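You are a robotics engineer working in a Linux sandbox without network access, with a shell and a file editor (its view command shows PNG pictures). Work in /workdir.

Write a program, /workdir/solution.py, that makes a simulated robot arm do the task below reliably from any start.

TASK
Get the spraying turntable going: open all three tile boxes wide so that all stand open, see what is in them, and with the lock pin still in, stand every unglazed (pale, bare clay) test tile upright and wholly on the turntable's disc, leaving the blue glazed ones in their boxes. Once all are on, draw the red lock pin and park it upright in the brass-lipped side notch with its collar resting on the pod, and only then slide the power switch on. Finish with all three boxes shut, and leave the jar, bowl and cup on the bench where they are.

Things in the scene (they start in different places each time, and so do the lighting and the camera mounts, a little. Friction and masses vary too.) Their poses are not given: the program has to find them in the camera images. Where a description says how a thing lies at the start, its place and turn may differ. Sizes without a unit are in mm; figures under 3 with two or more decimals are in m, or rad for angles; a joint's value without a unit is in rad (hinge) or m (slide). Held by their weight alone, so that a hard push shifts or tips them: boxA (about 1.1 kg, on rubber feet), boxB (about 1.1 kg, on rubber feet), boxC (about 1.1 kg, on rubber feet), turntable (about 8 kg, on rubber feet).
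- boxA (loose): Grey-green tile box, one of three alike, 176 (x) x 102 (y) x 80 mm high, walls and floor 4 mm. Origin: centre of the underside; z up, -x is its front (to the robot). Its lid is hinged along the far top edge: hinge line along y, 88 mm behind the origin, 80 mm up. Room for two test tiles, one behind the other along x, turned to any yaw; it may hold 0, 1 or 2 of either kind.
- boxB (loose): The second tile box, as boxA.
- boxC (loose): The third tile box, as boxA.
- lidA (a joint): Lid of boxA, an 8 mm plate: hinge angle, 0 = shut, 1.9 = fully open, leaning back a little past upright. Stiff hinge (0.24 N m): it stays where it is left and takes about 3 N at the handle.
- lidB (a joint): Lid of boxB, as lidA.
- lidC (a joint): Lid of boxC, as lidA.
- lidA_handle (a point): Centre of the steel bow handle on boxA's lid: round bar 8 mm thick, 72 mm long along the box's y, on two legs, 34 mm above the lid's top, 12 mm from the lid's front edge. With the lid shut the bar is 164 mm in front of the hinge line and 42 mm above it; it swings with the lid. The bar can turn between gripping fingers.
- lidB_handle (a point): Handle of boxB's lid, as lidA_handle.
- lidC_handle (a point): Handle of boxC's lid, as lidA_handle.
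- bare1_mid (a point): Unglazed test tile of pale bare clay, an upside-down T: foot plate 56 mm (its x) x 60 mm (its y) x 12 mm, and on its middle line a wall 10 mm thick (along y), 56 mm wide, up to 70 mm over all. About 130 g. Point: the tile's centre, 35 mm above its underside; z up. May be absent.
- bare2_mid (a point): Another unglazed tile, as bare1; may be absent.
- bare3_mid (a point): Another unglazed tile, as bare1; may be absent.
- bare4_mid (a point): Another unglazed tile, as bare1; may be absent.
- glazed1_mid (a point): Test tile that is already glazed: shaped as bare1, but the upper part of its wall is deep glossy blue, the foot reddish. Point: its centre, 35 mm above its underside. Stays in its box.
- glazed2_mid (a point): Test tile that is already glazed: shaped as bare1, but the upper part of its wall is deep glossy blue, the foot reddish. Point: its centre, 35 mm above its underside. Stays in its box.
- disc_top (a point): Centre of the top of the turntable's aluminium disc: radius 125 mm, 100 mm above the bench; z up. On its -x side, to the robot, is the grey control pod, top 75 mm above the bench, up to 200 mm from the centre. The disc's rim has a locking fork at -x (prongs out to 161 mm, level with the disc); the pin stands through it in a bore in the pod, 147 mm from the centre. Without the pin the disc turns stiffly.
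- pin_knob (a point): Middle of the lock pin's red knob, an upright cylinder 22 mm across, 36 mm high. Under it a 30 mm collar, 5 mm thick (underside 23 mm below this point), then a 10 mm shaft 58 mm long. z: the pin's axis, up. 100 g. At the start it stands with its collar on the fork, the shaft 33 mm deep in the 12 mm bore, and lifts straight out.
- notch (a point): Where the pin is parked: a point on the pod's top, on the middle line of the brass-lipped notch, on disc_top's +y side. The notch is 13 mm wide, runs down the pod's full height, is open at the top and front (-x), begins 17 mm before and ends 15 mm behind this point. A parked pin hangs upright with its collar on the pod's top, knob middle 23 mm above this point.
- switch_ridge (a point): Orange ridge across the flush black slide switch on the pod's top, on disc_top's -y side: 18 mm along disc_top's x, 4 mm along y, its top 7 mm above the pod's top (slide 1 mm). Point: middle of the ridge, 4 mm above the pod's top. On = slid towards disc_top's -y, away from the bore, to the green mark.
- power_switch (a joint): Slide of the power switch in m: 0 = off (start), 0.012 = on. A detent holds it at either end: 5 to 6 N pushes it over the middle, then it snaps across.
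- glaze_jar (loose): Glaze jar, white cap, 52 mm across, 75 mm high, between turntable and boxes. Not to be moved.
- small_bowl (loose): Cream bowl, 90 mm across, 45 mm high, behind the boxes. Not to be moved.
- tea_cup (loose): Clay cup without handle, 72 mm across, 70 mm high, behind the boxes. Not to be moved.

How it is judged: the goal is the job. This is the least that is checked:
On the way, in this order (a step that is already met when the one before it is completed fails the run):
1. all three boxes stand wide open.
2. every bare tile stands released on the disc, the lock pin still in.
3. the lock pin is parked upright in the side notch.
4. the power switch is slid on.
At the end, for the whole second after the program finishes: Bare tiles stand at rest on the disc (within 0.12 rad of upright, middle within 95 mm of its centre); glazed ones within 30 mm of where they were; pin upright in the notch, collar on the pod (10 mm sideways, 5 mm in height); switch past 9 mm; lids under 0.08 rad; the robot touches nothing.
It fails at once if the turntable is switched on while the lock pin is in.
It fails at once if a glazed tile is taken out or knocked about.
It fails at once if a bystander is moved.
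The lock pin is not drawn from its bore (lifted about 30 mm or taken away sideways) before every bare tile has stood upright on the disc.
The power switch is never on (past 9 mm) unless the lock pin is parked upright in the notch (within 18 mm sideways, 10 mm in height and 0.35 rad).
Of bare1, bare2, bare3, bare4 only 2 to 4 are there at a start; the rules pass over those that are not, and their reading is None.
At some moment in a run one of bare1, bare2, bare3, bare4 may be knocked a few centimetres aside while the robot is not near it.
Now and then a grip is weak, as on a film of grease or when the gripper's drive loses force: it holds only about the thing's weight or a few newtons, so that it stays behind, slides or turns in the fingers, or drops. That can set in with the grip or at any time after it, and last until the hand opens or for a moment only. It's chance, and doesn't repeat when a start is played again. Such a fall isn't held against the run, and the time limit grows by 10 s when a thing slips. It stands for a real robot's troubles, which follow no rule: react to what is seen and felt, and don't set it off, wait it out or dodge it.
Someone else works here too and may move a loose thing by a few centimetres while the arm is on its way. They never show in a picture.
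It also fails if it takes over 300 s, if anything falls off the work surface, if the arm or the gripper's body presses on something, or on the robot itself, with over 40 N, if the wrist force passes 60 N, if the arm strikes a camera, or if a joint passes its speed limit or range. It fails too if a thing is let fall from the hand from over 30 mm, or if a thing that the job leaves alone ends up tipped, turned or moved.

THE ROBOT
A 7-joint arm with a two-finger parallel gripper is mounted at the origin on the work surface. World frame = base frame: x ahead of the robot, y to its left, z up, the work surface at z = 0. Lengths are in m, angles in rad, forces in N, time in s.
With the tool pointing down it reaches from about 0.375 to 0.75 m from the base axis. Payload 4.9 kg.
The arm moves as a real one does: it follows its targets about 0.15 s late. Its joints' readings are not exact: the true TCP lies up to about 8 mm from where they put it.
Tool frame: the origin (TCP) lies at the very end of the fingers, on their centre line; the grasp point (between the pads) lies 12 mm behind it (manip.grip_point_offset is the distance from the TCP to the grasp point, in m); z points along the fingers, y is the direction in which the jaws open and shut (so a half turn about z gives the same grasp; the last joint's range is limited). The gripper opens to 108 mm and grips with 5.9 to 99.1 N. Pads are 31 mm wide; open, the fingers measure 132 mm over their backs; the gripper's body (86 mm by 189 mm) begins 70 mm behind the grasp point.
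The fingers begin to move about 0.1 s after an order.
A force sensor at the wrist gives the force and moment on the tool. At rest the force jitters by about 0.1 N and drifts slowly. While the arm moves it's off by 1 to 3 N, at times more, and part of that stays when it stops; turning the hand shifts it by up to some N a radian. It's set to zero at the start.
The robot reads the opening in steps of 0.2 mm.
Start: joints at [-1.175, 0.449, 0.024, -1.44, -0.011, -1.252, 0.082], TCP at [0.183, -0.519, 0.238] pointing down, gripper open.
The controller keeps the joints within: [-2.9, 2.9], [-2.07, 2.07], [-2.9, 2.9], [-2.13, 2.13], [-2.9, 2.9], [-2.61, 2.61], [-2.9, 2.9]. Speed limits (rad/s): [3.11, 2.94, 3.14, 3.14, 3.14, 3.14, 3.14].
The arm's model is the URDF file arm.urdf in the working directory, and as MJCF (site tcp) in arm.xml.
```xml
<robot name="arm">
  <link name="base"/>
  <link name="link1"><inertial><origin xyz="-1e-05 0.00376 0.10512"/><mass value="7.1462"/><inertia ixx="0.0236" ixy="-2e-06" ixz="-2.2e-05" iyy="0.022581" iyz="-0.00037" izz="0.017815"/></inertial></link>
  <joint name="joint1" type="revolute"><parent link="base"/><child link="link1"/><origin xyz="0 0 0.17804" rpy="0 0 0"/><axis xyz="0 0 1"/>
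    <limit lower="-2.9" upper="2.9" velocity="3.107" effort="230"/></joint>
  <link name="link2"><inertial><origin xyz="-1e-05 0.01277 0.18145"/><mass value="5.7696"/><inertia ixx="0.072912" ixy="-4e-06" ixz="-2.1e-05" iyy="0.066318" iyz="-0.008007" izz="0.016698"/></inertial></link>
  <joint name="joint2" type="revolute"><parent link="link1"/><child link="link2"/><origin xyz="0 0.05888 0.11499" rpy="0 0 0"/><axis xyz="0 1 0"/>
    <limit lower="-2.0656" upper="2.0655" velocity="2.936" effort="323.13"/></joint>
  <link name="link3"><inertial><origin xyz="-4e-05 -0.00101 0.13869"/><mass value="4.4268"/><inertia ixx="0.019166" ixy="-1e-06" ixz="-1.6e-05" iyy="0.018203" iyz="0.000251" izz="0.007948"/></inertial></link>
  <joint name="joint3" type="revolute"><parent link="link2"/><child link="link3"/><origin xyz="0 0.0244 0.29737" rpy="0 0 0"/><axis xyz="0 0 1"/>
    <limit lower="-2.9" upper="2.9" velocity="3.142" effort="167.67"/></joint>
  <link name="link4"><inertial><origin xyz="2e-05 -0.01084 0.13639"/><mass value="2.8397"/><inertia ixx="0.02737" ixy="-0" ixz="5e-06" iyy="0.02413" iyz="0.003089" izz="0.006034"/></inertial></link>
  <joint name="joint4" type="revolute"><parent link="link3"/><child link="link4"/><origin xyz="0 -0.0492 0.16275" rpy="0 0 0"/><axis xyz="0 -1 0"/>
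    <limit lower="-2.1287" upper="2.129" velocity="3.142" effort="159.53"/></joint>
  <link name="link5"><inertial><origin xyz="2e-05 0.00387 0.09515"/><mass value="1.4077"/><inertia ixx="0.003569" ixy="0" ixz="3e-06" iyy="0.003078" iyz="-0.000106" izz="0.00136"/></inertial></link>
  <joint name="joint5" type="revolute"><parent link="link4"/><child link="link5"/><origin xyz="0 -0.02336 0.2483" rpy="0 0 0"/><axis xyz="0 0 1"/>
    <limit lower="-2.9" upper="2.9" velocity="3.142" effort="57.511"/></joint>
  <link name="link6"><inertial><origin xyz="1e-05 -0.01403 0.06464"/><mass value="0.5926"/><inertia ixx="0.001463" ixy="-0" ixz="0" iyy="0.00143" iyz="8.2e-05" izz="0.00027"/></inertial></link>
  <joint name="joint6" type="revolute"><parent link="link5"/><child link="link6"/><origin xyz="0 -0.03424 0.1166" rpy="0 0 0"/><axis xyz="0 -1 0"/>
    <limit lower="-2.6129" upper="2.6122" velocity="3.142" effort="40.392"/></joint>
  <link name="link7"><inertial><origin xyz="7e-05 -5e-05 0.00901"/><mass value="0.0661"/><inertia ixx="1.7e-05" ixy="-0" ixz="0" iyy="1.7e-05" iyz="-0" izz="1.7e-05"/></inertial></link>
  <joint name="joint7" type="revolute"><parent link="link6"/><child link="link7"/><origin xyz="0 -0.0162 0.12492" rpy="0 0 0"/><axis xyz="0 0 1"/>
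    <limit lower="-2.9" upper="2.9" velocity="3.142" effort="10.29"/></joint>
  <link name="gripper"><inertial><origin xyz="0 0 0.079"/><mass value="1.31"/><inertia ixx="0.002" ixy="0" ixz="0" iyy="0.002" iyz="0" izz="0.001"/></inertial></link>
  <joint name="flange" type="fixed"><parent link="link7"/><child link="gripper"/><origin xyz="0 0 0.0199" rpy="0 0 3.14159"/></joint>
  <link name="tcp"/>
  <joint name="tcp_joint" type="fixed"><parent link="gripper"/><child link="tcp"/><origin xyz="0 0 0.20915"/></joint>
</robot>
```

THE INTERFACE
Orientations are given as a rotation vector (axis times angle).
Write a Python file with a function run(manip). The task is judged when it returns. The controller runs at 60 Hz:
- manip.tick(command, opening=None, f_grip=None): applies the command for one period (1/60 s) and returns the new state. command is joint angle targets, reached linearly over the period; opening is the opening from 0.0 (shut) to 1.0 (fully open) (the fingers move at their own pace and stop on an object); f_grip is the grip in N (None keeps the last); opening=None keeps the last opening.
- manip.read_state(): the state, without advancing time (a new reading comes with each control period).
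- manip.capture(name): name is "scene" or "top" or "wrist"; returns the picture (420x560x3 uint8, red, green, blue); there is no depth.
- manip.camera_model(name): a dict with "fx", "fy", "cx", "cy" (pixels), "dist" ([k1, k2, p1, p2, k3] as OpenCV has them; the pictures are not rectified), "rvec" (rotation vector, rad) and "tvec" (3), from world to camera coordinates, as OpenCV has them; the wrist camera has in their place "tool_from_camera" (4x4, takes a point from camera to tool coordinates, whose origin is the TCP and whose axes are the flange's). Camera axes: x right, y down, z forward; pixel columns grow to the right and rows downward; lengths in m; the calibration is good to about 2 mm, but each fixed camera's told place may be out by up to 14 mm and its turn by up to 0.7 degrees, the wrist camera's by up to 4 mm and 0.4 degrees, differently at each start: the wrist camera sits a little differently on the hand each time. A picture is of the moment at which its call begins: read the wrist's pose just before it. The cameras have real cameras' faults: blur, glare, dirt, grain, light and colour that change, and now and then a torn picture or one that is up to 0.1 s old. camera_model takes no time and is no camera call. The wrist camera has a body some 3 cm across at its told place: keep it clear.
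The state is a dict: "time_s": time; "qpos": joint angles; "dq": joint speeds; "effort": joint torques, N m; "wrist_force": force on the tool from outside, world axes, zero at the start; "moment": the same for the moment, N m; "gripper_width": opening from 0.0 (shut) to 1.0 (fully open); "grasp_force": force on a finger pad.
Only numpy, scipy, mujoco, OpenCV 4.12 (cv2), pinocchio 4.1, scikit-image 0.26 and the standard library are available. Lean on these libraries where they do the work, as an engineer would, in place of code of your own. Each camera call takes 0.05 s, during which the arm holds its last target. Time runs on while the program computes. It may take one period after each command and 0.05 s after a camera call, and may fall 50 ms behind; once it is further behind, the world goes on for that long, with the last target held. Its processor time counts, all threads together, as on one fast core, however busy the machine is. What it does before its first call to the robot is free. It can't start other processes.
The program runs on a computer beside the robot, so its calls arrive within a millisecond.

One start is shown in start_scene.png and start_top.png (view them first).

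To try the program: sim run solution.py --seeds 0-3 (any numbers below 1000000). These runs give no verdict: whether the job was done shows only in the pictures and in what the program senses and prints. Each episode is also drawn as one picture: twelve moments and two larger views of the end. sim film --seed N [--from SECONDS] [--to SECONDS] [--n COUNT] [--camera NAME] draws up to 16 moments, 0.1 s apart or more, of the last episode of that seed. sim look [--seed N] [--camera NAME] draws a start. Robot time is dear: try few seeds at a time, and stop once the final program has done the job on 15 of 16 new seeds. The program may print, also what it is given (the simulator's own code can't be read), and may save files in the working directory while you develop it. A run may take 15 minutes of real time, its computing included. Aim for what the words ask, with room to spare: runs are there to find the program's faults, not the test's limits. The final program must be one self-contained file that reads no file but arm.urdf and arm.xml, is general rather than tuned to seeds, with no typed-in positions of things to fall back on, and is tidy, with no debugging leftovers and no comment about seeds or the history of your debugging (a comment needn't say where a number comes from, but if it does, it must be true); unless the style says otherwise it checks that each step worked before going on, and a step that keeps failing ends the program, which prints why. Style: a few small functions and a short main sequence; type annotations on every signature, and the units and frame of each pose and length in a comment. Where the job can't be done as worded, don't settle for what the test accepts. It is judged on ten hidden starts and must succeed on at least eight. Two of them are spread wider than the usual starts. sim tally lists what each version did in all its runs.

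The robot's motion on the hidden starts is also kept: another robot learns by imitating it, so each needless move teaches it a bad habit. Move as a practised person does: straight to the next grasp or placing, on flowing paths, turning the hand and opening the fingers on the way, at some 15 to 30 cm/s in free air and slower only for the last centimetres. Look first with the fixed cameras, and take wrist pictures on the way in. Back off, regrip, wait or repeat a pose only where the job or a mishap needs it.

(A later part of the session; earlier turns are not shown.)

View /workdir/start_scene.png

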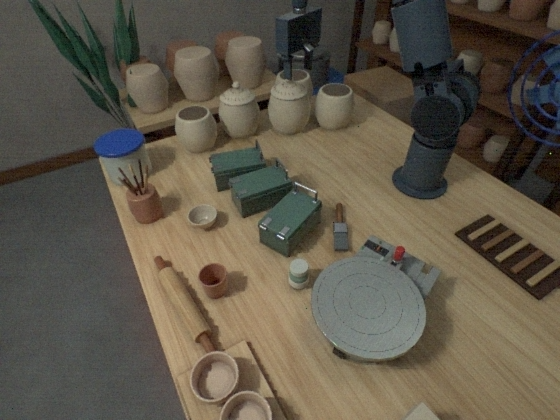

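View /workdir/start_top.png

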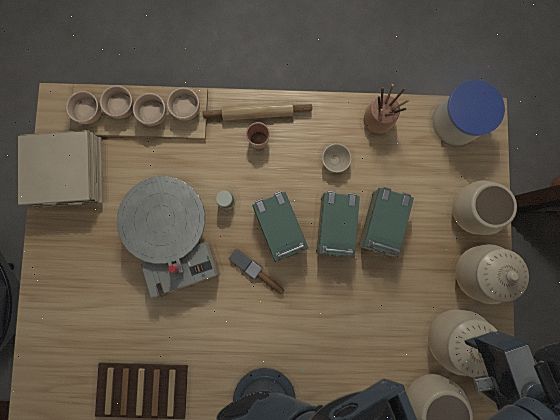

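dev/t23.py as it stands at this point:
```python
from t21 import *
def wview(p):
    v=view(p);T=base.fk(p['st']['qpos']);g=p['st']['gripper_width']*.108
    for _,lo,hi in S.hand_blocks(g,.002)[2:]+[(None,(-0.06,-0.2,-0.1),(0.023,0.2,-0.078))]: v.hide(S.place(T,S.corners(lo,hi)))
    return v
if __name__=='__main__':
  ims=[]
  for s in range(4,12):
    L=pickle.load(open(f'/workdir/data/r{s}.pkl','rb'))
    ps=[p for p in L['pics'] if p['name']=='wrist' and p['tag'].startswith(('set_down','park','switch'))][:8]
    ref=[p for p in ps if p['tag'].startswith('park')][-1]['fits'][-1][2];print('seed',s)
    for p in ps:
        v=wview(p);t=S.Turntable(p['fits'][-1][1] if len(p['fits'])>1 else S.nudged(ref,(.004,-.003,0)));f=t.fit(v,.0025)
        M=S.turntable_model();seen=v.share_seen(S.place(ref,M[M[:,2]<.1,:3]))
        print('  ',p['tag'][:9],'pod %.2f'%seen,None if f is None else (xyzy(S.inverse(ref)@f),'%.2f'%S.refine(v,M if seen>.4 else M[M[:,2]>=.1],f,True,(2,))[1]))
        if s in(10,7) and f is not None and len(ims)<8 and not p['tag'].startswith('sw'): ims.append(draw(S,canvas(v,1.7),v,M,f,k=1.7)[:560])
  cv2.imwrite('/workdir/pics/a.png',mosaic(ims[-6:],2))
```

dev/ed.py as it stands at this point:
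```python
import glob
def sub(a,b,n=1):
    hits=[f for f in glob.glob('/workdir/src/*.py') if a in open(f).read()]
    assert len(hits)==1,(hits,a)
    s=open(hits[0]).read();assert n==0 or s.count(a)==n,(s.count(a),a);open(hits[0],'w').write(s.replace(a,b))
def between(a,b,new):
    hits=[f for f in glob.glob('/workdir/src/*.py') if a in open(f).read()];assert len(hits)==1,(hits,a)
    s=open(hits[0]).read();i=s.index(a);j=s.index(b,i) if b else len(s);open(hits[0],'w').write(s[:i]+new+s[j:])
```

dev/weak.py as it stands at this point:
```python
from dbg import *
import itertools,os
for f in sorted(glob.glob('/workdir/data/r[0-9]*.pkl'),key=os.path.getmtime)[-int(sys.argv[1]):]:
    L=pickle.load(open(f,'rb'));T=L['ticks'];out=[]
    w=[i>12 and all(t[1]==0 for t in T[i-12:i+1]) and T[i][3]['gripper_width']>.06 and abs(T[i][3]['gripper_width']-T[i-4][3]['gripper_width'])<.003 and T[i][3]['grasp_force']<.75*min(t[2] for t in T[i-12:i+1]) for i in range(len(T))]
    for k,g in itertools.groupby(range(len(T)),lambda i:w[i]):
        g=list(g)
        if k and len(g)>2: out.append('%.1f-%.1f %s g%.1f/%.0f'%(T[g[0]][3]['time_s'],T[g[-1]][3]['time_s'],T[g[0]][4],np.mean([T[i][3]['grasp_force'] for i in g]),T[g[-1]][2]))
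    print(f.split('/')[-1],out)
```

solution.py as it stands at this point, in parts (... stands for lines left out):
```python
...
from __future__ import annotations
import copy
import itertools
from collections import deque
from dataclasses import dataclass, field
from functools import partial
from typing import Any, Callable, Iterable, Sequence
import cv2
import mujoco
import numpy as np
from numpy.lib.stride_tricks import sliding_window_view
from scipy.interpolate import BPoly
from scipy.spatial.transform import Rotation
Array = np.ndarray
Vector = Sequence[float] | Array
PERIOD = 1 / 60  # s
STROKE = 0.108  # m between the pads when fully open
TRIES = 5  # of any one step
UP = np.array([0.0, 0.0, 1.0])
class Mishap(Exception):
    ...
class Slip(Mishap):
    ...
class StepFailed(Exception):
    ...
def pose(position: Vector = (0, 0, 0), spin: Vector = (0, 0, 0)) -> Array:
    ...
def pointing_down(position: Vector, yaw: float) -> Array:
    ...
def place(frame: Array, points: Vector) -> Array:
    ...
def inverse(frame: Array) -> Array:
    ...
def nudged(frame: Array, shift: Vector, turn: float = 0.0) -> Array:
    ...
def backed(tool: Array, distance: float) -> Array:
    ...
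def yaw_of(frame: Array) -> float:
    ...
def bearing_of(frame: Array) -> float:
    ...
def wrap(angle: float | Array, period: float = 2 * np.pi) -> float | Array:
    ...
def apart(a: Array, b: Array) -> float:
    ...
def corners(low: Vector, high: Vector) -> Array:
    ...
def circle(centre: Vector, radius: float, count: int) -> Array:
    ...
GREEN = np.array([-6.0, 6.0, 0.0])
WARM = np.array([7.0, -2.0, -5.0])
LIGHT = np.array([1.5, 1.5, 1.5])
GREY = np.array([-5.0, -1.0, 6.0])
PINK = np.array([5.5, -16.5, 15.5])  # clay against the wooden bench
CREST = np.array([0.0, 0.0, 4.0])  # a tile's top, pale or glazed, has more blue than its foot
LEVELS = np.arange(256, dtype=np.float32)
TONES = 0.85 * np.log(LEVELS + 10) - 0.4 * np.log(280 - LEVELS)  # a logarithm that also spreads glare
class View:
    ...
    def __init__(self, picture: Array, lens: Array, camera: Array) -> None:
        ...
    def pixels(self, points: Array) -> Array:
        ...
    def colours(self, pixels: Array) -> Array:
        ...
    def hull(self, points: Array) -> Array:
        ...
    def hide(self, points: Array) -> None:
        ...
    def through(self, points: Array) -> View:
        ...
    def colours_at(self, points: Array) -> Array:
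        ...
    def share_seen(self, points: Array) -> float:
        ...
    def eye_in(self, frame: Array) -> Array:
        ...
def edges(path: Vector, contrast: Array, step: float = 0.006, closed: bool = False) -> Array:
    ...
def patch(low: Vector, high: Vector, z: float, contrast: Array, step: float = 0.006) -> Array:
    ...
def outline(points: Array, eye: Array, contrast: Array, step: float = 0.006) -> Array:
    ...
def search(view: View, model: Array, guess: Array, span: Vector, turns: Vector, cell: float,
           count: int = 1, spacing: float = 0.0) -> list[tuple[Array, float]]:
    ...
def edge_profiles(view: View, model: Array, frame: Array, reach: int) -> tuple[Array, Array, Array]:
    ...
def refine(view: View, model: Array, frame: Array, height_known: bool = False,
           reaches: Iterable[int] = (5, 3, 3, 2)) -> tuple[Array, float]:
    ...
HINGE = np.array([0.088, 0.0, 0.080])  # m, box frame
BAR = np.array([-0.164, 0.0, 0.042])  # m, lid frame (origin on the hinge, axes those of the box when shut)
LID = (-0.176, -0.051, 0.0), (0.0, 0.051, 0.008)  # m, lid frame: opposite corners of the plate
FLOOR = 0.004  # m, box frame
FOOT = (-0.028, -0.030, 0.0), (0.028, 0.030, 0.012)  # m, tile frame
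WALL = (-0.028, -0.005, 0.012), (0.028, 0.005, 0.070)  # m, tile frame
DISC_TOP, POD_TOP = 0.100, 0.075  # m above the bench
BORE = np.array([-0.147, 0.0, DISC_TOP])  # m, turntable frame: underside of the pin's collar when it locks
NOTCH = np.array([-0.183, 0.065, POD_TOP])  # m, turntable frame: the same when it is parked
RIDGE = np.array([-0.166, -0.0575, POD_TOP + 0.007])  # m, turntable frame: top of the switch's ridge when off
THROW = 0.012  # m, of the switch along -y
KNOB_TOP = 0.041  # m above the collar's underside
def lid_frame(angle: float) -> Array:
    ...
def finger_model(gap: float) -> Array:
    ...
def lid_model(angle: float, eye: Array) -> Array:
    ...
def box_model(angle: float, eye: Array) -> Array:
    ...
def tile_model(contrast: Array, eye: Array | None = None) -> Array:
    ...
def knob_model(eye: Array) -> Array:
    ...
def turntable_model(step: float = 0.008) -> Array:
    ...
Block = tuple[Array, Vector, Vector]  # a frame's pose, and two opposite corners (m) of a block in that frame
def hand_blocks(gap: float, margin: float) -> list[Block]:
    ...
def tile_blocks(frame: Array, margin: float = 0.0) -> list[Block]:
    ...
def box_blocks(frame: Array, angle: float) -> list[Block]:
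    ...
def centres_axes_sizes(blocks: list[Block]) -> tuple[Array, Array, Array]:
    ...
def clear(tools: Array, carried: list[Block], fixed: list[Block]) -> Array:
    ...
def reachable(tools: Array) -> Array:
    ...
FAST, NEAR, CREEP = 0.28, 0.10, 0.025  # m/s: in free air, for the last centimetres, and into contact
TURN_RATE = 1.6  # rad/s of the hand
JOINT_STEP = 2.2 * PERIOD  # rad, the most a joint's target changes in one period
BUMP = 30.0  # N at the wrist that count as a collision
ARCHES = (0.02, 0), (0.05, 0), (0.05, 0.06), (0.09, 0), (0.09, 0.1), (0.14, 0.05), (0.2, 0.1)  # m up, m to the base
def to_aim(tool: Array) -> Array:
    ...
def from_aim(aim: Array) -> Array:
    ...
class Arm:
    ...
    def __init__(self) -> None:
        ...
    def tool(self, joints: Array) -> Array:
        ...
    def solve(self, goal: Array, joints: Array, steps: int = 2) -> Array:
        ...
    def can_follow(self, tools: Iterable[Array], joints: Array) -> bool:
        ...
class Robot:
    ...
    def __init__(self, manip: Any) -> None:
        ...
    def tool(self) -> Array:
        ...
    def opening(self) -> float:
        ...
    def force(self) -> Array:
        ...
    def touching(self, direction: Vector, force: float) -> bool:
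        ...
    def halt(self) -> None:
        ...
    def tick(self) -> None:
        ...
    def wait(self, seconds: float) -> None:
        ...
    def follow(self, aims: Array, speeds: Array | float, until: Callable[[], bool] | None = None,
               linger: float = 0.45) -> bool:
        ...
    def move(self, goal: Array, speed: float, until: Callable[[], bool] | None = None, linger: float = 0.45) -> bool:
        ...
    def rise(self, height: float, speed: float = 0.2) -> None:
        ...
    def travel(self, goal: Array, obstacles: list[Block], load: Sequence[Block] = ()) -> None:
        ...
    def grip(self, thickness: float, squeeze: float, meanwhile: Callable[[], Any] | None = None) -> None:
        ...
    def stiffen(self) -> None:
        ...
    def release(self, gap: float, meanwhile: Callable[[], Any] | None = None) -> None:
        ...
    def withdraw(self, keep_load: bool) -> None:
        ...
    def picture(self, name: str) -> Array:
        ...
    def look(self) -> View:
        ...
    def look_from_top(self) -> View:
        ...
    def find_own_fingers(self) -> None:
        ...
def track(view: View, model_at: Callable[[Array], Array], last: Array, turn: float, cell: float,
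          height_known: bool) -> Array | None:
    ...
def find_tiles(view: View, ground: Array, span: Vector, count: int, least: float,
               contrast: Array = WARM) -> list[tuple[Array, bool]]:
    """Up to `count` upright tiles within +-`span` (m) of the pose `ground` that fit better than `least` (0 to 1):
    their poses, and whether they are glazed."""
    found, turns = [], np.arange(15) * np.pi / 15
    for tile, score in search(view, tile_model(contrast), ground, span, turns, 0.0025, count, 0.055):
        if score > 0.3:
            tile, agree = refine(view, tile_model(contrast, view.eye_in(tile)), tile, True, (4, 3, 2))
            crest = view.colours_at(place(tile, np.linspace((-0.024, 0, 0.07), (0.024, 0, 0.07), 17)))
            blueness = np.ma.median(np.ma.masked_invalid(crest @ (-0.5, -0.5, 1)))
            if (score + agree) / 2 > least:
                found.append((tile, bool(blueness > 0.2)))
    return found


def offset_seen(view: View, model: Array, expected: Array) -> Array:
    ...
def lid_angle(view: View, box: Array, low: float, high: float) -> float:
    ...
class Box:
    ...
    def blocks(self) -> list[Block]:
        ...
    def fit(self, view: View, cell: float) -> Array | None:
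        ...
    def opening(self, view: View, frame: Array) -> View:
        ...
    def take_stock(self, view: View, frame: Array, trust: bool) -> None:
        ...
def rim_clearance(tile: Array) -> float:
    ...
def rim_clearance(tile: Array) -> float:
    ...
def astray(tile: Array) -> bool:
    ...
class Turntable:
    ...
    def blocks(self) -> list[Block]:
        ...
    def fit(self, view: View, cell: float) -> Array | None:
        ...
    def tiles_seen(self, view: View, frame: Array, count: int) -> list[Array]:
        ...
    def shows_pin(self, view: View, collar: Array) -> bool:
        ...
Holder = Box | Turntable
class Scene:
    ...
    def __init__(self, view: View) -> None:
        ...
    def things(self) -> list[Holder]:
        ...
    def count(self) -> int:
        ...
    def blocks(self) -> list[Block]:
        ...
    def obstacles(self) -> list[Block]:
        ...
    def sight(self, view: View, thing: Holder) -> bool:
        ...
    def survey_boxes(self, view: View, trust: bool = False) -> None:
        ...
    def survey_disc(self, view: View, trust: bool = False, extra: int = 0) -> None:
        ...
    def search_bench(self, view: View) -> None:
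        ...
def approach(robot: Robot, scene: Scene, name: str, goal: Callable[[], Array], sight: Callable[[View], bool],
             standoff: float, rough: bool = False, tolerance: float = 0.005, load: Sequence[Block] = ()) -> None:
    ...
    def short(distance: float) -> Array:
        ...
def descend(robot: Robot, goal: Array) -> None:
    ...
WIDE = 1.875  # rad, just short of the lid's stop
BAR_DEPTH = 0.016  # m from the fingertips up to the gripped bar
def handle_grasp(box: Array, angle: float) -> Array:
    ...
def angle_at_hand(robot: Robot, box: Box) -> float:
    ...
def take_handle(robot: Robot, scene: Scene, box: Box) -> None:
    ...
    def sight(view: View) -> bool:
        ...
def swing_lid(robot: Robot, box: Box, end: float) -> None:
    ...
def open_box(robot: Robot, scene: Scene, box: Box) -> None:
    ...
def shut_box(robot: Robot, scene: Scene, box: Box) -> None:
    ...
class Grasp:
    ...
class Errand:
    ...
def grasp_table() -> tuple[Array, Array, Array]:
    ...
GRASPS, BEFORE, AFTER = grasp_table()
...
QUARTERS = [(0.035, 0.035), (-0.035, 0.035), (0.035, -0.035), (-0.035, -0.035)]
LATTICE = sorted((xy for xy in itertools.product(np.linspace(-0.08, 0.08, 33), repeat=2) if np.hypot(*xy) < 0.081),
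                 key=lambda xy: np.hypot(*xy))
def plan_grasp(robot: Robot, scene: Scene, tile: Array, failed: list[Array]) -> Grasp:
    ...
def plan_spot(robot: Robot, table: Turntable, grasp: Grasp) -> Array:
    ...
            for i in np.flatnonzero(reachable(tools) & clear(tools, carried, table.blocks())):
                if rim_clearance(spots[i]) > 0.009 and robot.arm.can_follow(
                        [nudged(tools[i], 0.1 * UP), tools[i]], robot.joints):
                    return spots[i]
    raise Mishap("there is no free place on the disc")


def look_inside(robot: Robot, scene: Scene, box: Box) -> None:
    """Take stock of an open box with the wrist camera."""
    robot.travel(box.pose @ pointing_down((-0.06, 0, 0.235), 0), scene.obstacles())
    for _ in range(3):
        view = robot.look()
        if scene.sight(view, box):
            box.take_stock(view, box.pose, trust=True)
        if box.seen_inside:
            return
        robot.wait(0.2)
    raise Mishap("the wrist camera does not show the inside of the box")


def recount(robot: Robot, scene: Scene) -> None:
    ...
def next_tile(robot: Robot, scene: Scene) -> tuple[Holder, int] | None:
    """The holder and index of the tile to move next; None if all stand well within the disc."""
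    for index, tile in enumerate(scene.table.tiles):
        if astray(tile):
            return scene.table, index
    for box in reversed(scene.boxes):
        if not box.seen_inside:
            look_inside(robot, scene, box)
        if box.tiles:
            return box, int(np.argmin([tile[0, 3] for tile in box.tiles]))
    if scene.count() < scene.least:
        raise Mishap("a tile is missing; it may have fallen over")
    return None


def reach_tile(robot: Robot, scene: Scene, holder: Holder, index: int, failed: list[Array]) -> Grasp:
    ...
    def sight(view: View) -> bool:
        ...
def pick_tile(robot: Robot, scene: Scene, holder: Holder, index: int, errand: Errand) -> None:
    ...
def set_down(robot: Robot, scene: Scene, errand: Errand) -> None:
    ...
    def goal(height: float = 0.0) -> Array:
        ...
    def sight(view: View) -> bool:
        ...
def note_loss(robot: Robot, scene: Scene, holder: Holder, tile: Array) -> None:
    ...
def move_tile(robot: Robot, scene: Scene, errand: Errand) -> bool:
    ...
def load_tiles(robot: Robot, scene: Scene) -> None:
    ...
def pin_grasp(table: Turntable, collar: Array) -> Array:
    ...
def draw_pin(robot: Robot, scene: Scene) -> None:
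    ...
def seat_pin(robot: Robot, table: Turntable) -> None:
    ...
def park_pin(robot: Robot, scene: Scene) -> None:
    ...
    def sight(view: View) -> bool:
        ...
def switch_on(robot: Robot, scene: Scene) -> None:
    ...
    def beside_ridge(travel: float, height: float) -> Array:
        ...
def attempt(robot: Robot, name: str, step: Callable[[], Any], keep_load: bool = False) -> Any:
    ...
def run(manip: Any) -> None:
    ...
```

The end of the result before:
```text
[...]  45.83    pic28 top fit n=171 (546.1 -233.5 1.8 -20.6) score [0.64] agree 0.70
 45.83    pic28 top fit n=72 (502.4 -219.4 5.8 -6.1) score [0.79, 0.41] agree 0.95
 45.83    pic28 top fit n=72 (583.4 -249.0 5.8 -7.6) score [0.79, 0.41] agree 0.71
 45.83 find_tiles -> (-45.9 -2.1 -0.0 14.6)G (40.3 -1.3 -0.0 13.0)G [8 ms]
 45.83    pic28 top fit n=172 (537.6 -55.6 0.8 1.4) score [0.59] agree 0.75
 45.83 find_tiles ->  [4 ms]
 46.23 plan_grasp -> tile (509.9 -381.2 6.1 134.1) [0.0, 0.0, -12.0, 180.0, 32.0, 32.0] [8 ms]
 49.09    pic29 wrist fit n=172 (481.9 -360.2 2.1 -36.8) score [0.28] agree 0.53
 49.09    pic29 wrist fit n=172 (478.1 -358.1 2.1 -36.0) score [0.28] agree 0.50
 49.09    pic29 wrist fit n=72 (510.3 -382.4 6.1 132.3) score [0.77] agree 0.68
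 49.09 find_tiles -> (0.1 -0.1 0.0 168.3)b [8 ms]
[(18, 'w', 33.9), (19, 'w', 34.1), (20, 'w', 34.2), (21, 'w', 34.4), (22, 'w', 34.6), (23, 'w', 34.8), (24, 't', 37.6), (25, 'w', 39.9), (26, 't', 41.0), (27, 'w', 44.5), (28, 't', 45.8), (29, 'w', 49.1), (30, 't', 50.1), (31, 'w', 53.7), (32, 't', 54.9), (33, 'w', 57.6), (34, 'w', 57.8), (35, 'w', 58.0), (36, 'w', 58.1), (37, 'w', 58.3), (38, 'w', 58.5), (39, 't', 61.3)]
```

```bash
cd /workdir && python3 dev/show.py 207 ev 31 35 | cut -c1-150 | tail -32; python3 dev/show.py 207 ev 55 65 | cut -c1-150 | grep -v 'top fit'; python3 dev/show.py 207 pics 18,23,25,33,37,40 1.6
```

View /workdir/pics/a.png

```text
 31.36 plan_grasp -> tile (594.5 -239.3 5.8 -9.2) [0.0, 0.0, -12.0, 0.0, 32.0, 32.0] [3 ms]
 33.86    pic18 wrist fit n=172 (562.3 -226.0 1.8 -21.6) score [0.29] agree 0.63
 33.86    pic18 wrist fit n=172 (558.3 -224.9 1.8 -20.6) score [0.29] agree 0.50
 33.86    pic18 wrist fit n=72 (596.1 -240.1 5.8 -8.9) score [0.68] agree 0.40
 33.86 find_tiles -> (-4.4 0.9 -0.0 12.8)G [8 ms]
 34.08    pic19 wrist fit n=172 (561.7 -225.8 1.8 -21.4) score [0.29] agree 0.52
 34.08    pic19 wrist fit n=72 (596.5 -241.4 5.8 -7.5) score [0.63] agree 0.50
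 34.08 find_tiles -> (-2.8 -0.2 -0.0 13.9)G [8 ms]
 34.24    pic20 wrist fit n=172 (559.8 -225.2 1.8 -21.4) score [0.29] agree 0.47
 34.24    pic20 wrist fit n=72 (595.7 -240.8 5.8 -8.3) score [0.54] agree 0.41
 34.24 find_tiles -> (-1.8 0.1 0.0 13.1)G [8 ms]
 34.42    pic21 wrist fit n=172 (560.7 -225.5 1.8 -21.5) score [0.28] agree 0.50
 34.42    pic21 wrist fit n=72 (596.3 -240.1 5.8 -9.4) score [0.56] agree 0.43
 34.42 find_tiles -> (-2.5 1.0 -0.0 12.0)G [8 ms]
 34.59    pic22 wrist fit n=172 (560.6 -225.4 1.8 -21.5) score [0.27] agree 0.44
 34.59    pic22 wrist fit n=72 (596.1 -241.9 5.8 -8.0) score [0.56] agree 0.59
 34.59 find_tiles -> (-1.9 -0.7 -0.0 13.5)G [8 ms]
 34.76    pic23 wrist fit n=172 (560.6 -225.5 1.8 -21.4) score [0.27] agree 0.47
 34.76    pic23 wrist fit n=72 (596.4 -240.3 5.8 -8.9) score [0.53] agree 0.44
 34.76 find_tiles -> (-2.2 0.9 -0.0 12.5)G [4 ms]
 34.91 MISHAP in pick_tile/approach: the wrist camera gives no steady fix on the tile
 34.91 MISHAP in pick_tile: the wrist camera gives no steady fix on the tile
 55.33 plan_grasp -> tile (598.7 -241.8 5.8 -9.2) [0.0, 0.0, -12.0, 0.0, 32.0, 32.0] [7 ms]
 57.62    pic33 wrist fit n=172 (561.9 -225.8 1.8 -21.5) score [0.31] agree 0.56
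 57.62    pic33 wrist fit n=72 (596.2 -238.6 5.8 -9.2) score [0.64] agree 0.48
 57.62 find_tiles -> (-4.9 1.9 -0.0 12.4)G [4 ms]
 57.79    pic34 wrist fit n=172 (561.4 -225.7 1.8 -21.4) score [0.31] agree 0.48
 57.79    pic34 wrist fit n=72 (597.2 -239.9 5.8 -12.3) score [0.59] agree 0.45
 57.79 find_tiles -> (-3.0 1.0 -0.0 9.1)G [8 ms]
 57.96    pic35 wrist fit n=172 (560.7 -225.5 1.8 -21.4) score [0.29] agree 0.47
 57.96    pic35 wrist fit n=72 (596.0 -241.3 5.8 -8.1) score [0.57] agree 0.51
 57.96 find_tiles -> (-2.9 -0.6 -0.0 13.3)G [8 ms]
 58.12    pic36 wrist fit n=172 (560.6 -225.5 1.8 -21.4) score [0.27] agree 0.48
 58.12    pic36 wrist fit n=72 (611.2 -243.2 5.8 -6.6) score [0.57] agree 0.33
 58.12 find_tiles -> (12.1 3.2 -0.0 14.8)G [4 ms]
 58.29    pic37 wrist fit n=172 (559.5 -225.1 1.8 -21.4) score [0.28] agree 0.42
 58.29    pic37 wrist fit n=72 (596.2 -241.3 5.8 -7.2) score [0.55] agree 0.41
 58.29 find_tiles -> (-1.4 -0.5 -0.0 14.2)G [8 ms]
 58.46    pic38 wrist fit n=172 (560.3 -225.4 1.8 -21.4) score [0.28] agree 0.45
 58.46    pic38 wrist fit n=72 (596.5 -241.6 5.8 -6.8) score [0.55] agree 0.47
 58.46 find_tiles -> (-1.9 -0.7 0.0 14.5)G [4 ms]
 58.61 MISHAP in pick_tile/approach: the wrist camera gives no steady fix on the tile
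 58.61 MISHAP in pick_tile: the wrist camera gives no steady fix on the tile
 61.29 find_tiles ->  [4 ms]
 61.29 find_tiles -> (-44.3 -1.9 -0.0 14.2)G (40.8 -1.7 -0.0 10.2)G [4 ms]
 61.29 find_tiles ->  [4 ms]
 61.29 find_tiles -> (-34.6 35.9 -0.0 -1.0)b (35.1 -35.1 -0.0 -0.1)b (36.2 35.6 -0.0 1.1)b (-72.1 -58.9 -0.0 0.6)b [32 ms]
 61.29 plan_grasp -> tile (504.0 216.4 98.5 27.2) [0.0, 0.0, 0.0, 0.0, 32.0, 32.0] [4 ms]
 62.46    pic40 wrist fit n=42 (543.3 301.7 -1.5 26.7) score [0.51] agree 0.57
 62.46    pic40 wrist fit n=72 (503.1 214.8 98.5 26.8) score [0.72] agree 0.66
 62.46 find_tiles -> (-2.8 -0.6 0.0 0.1)b [4 ms]
 63.92 plan_spot -> (-35.0 -35.0 100.0 0.0) [0 ms]
 64.74    pic41 wrist fit n=42 (541.5 299.4 -1.5 26.9) score [0.67] agree 0.59
```

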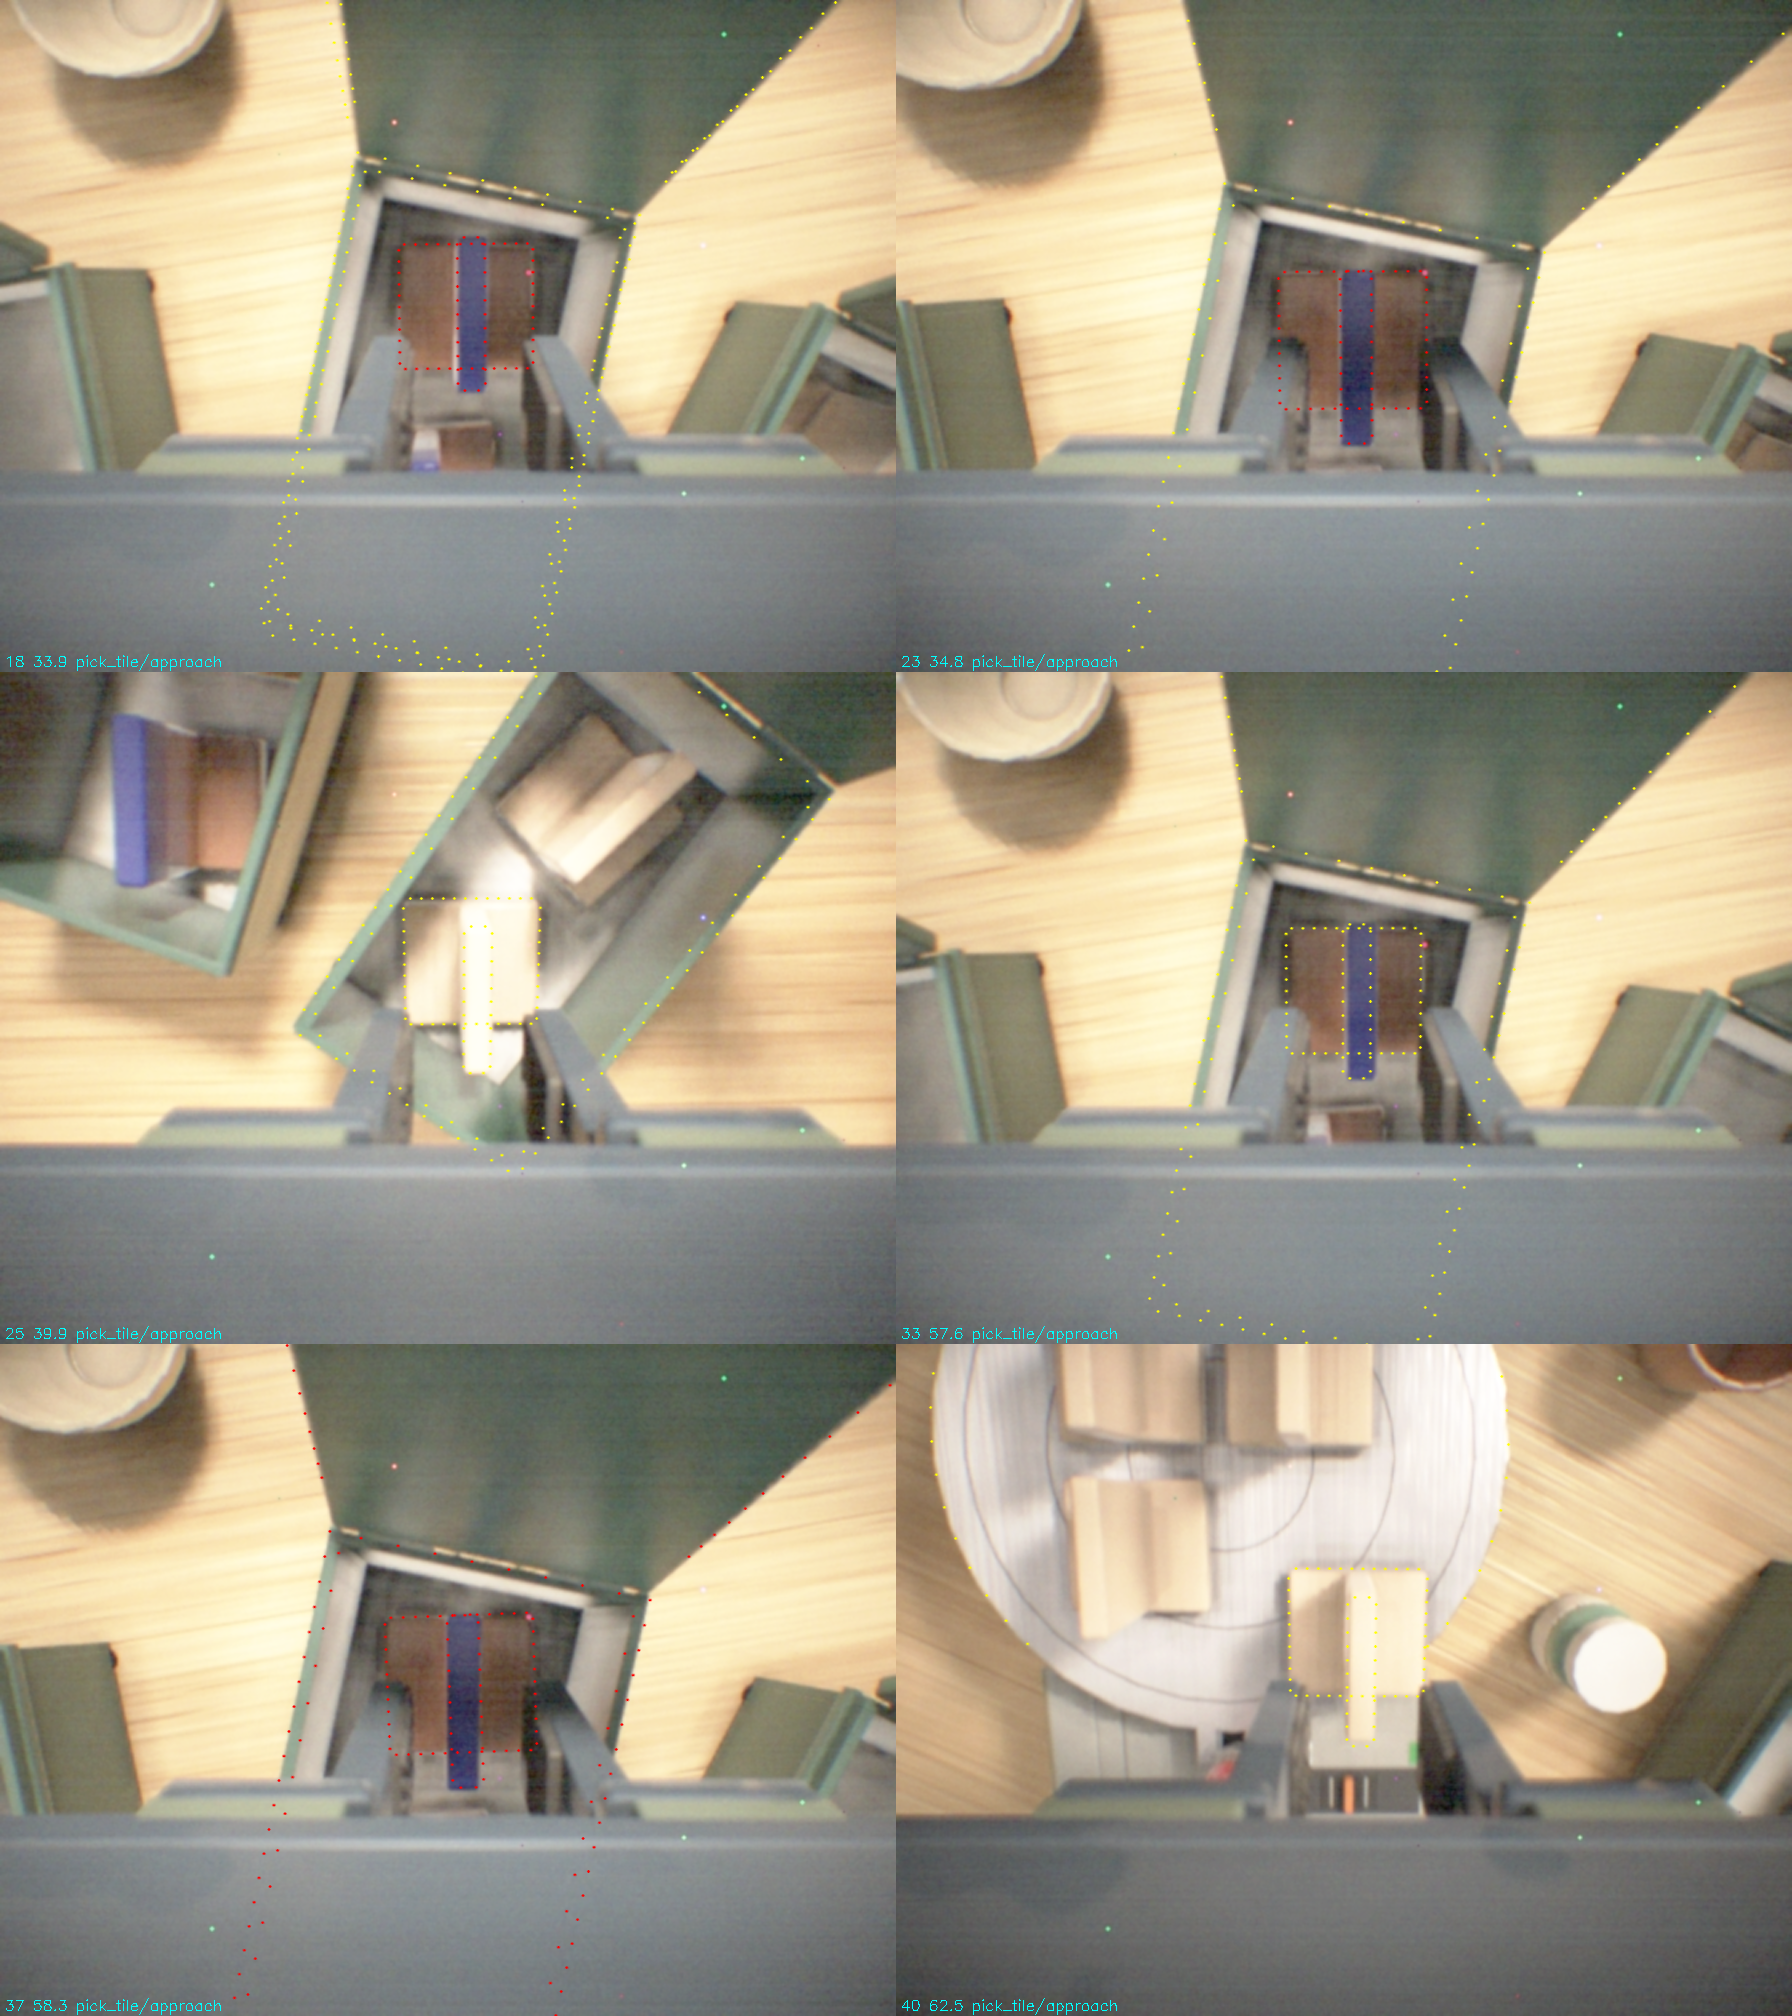

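```bash
cd /workdir/dev && cat > t33.py <<'E'
from t23 import *
import os
rows=[]
for f in glob.glob('/workdir/data/r[0-9]*.pkl'):
    s=int(os.path.basename(f)[1:-4]);L=pickle.load(open(f,'rb'));tiles=[]
    for i,p in enumerate(L['pics']):
        fits=[x for x in p['fits'] if x[5]=='find_tiles' and x[2][2,3]<.02 and x[3]>.38]
        if not fits: continue
        v=view(p) if p['name']=='top' else wview(p)
        for x in fits:
            T=x[2];line=lambda y,z:v.colours_at(S.place(T,np.linspace((-.024,y,z),(.024,y,z),17)))
            c=line(0,.07);foot=np.vstack([line(y,.012) for y in(-.022,-.016,.016,.022)]);w=np.array([-.5,-.5,1])
            best=max(np.nanmedian(line(y,.07)@w) for y in(-.003,0,.003))
            rows.append((s,i,p['name']=='top',np.nanmedian(c@w),np.nanmedian(c@w)-np.nanmedian(foot@w),np.nanmedian(c@(-1,0,1))-np.nanmedian(foot@(-1,0,1)),best,np.nanmedian(c.mean(1))-np.nanmedian(foot.mean(1)),*T[:2,3]*1e3))
R=np.array(rows);pickle.dump(R,open('/workdir/data/blue.pk','wb'))
im=np.full((900,1800,3),255,'u1')
for k,(a,b) in enumerate(((3,4),(3,7))):
    for r in R:
        cv2.circle(im,(int(k*900+300+r[a]*600),int(600-r[b]*500)),4,(0,0,255) if r[0]==207 and r[2] else (0,0,0) if r[2] else (0,180,0),1)
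    for x in np.arange(-.4,.9,.2): cv2.putText(im,'%.1f'%x,(int(k*900+290+x*600),890),0,.5,(0,0,0));cv2.putText(im,'%.1f'%x,(k*900,int(604-x*500)),0,.5,(0,0,0))
cv2.imwrite('/workdir/pics/a.png',im);print(len(R));print(R[(R[:,3]>-.02)&(R[:,3]<.3)])
E
python3 t33.py
```

View /workdir/pics/a.png

```text
333
[[ 207.     13.      1.      0.19    0.27    0.33    0.19   -0.    583.44 -249.1 ]
 [ 207.     17.      1.      0.2     0.28    0.33    0.2     0.02  583.14 -248.7 ]
 [ 207.     24.      1.      0.21    0.3     0.35    0.21    0.02  582.57 -248.92]
 [ 207.     28.      1.      0.21    0.3     0.36    0.21   -0.01  583.41 -249.01]
 [ 207.     32.      1.      0.19    0.29    0.33    0.19    0.03  583.65 -248.95]
 [ 207.     39.      1.      0.23    0.31    0.37    0.23    0.03  582.57 -249.16]
 [ 207.     42.      1.      0.2     0.29    0.34    0.2     0.02  582.74 -249.2 ]
 [ 102.      8.      1.      0.26    0.38    0.44    0.26    0.09  426.8  -420.81]
 [ 102.      9.      0.      0.21    0.47    0.58    0.21    0.05  611.72 -121.32]
 [ 102.     13.      1.      0.24    0.35    0.41    0.24    0.08  426.86 -420.81]
 [ 102.     17.      1.      0.25    0.35    0.41    0.25    0.08  426.87 -420.9 ]
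 [   0.      9.      0.      0.      0.25    0.34    0.      0.66  575.65  -72.19]
 [   0.     10.      0.      0.      0.31    0.39    0.      0.43  578.75  -73.37]
 [   0.     20.      0.      0.      0.19    0.24    0.      0.36  661.46  -80.7 ]]
```

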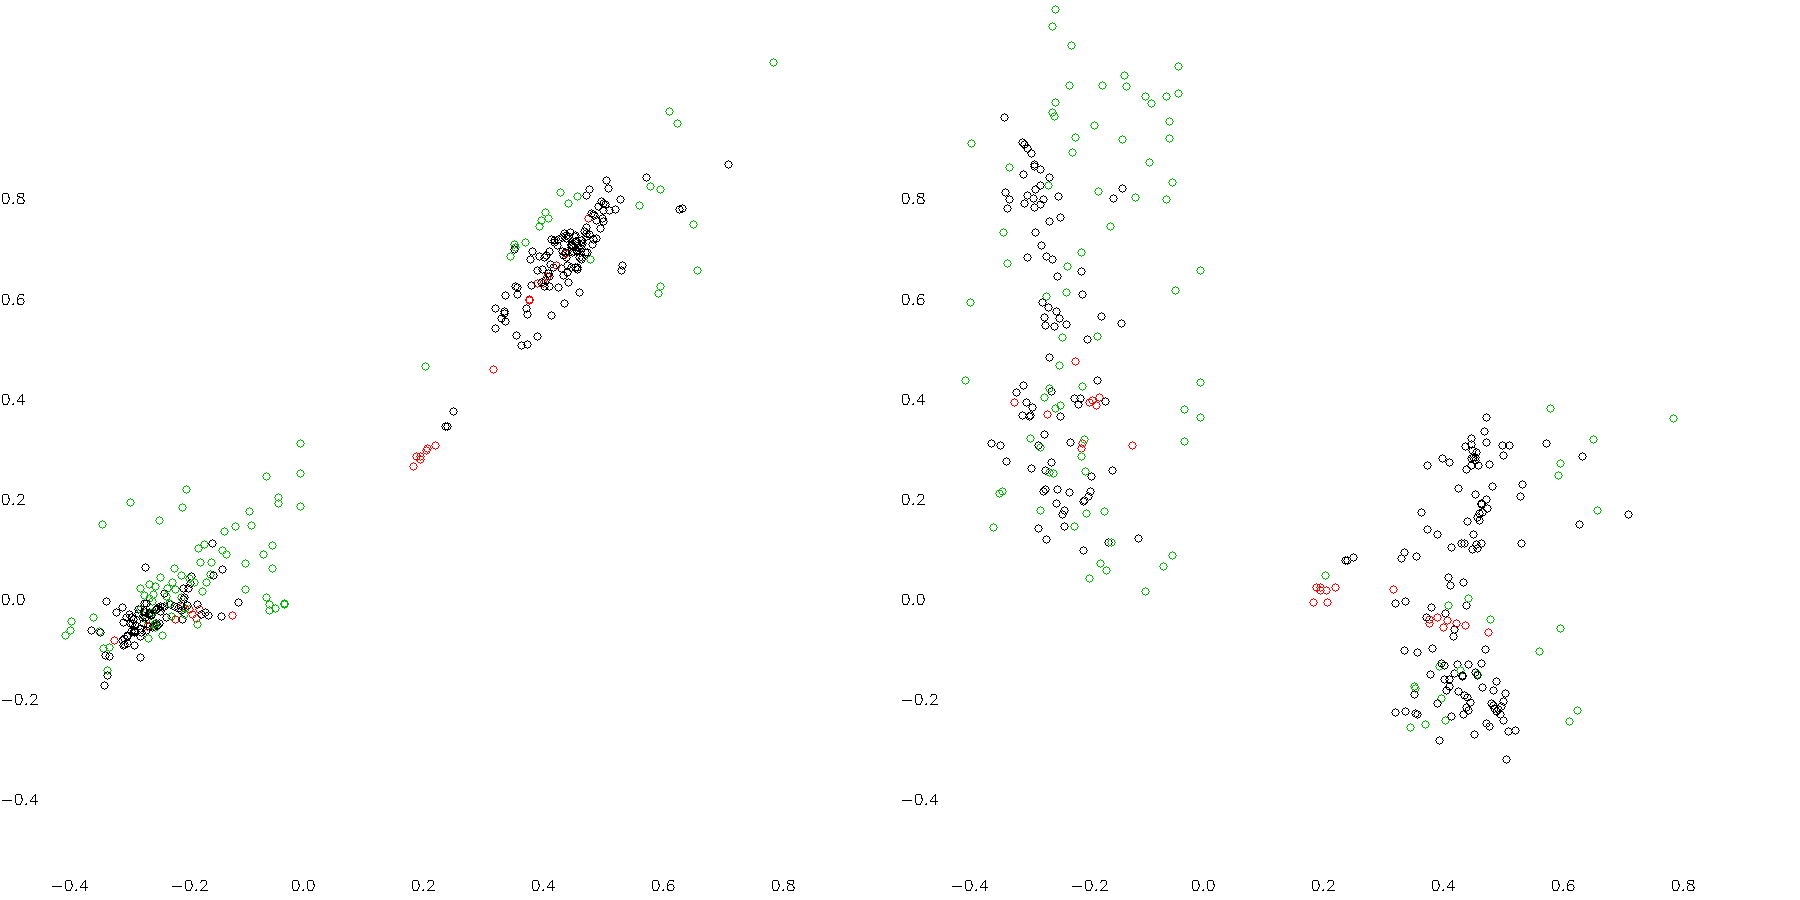

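```bash
cd /workdir/dev && python3 - <<'E'
from ed import *
sub('blueness > 0.2','blueness > 0.09')
E
cat > t34.py <<'E'
from t23 import *
import os
rows=[]
for f in glob.glob('/workdir/data/r[0-9]*.pkl'):
    s=int(os.path.basename(f)[1:-4]);L=pickle.load(open(f,'rb'))
    for i,p in enumerate(L['pics']):
        if not(p['name']=='top' or p['tag']=='look_inside'): continue
        boxes=[x[2] for x in p['fits'] if 165<len(x[0])<180]
        if not boxes: continue
        v=view(p) if p['name']=='top' else wview(p)
        for B in boxes[-1:] if p['name']=='wrist' else boxes:
            if p['tag']=='open_box' and B is boxes[-1] and len(boxes)==3: continue
            w=v.through(S.place(B,S.corners((-.085,-.048,.08),(.085,.048,.08))))
            for t,sc in S.search(w,S.tile_model(S.WARM),B@S.pose((0,0,.004)),(.06,.02),np.arange(15)*np.pi/15,.0025,2,.055):
                t,a=S.refine(w,S.tile_model(S.WARM,w.eye_in(t)),t,True,(4,3,2));c=np.nanmedian(w.colours_at(S.place(t,np.linspace((-.024,0,.07),(.024,0,.07),17)))@(-.5,-.5,1))
                rows.append((s,i,p['name']=='top',sc,a,(sc+a)/2,c))
R=np.array(rows)
for top in 1,0:
    X=R[R[:,2]==top];X=X[np.argsort(X[:,5])];print(top,len(X));print(X[(X[:,5]>.36)&(X[:,5]<.64)])
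E
python3 t34.py 2>/dev/null
```

```text
1 416
[[  9.    17.     1.     0.21   0.53   0.37  -0.04]
 [  9.     8.     1.     0.28   0.5    0.39  -0.08]
 [207.    13.     1.     0.34   0.68   0.51   0.19]
 [207.    32.     1.     0.35   0.69   0.52   0.19]
 [207.    17.     1.     0.34   0.74   0.54   0.2 ]
 [207.    39.     1.     0.41   0.67   0.54   0.23]
 [207.    42.     1.     0.38   0.72   0.55   0.2 ]
 [207.    28.     1.     0.41   0.71   0.56   0.21]
 [207.    24.     1.     0.41   0.74   0.58   0.21]
 [ 11.    17.     1.     0.57   0.65   0.61   0.42]
 [ 11.    13.     1.     0.56   0.68   0.62   0.38]
 [ 11.    21.     1.     0.6    0.65   0.62   0.44]
 [207.    17.     1.     0.56   0.69   0.63  -0.17]
 [ 11.    25.     1.     0.61   0.65   0.63   0.47]]
0 32
[[ 2.    9.    0.    0.63  0.43  0.53  0.6 ]
 [ 0.    9.    0.    0.7   0.52  0.61 -0.  ]]
```

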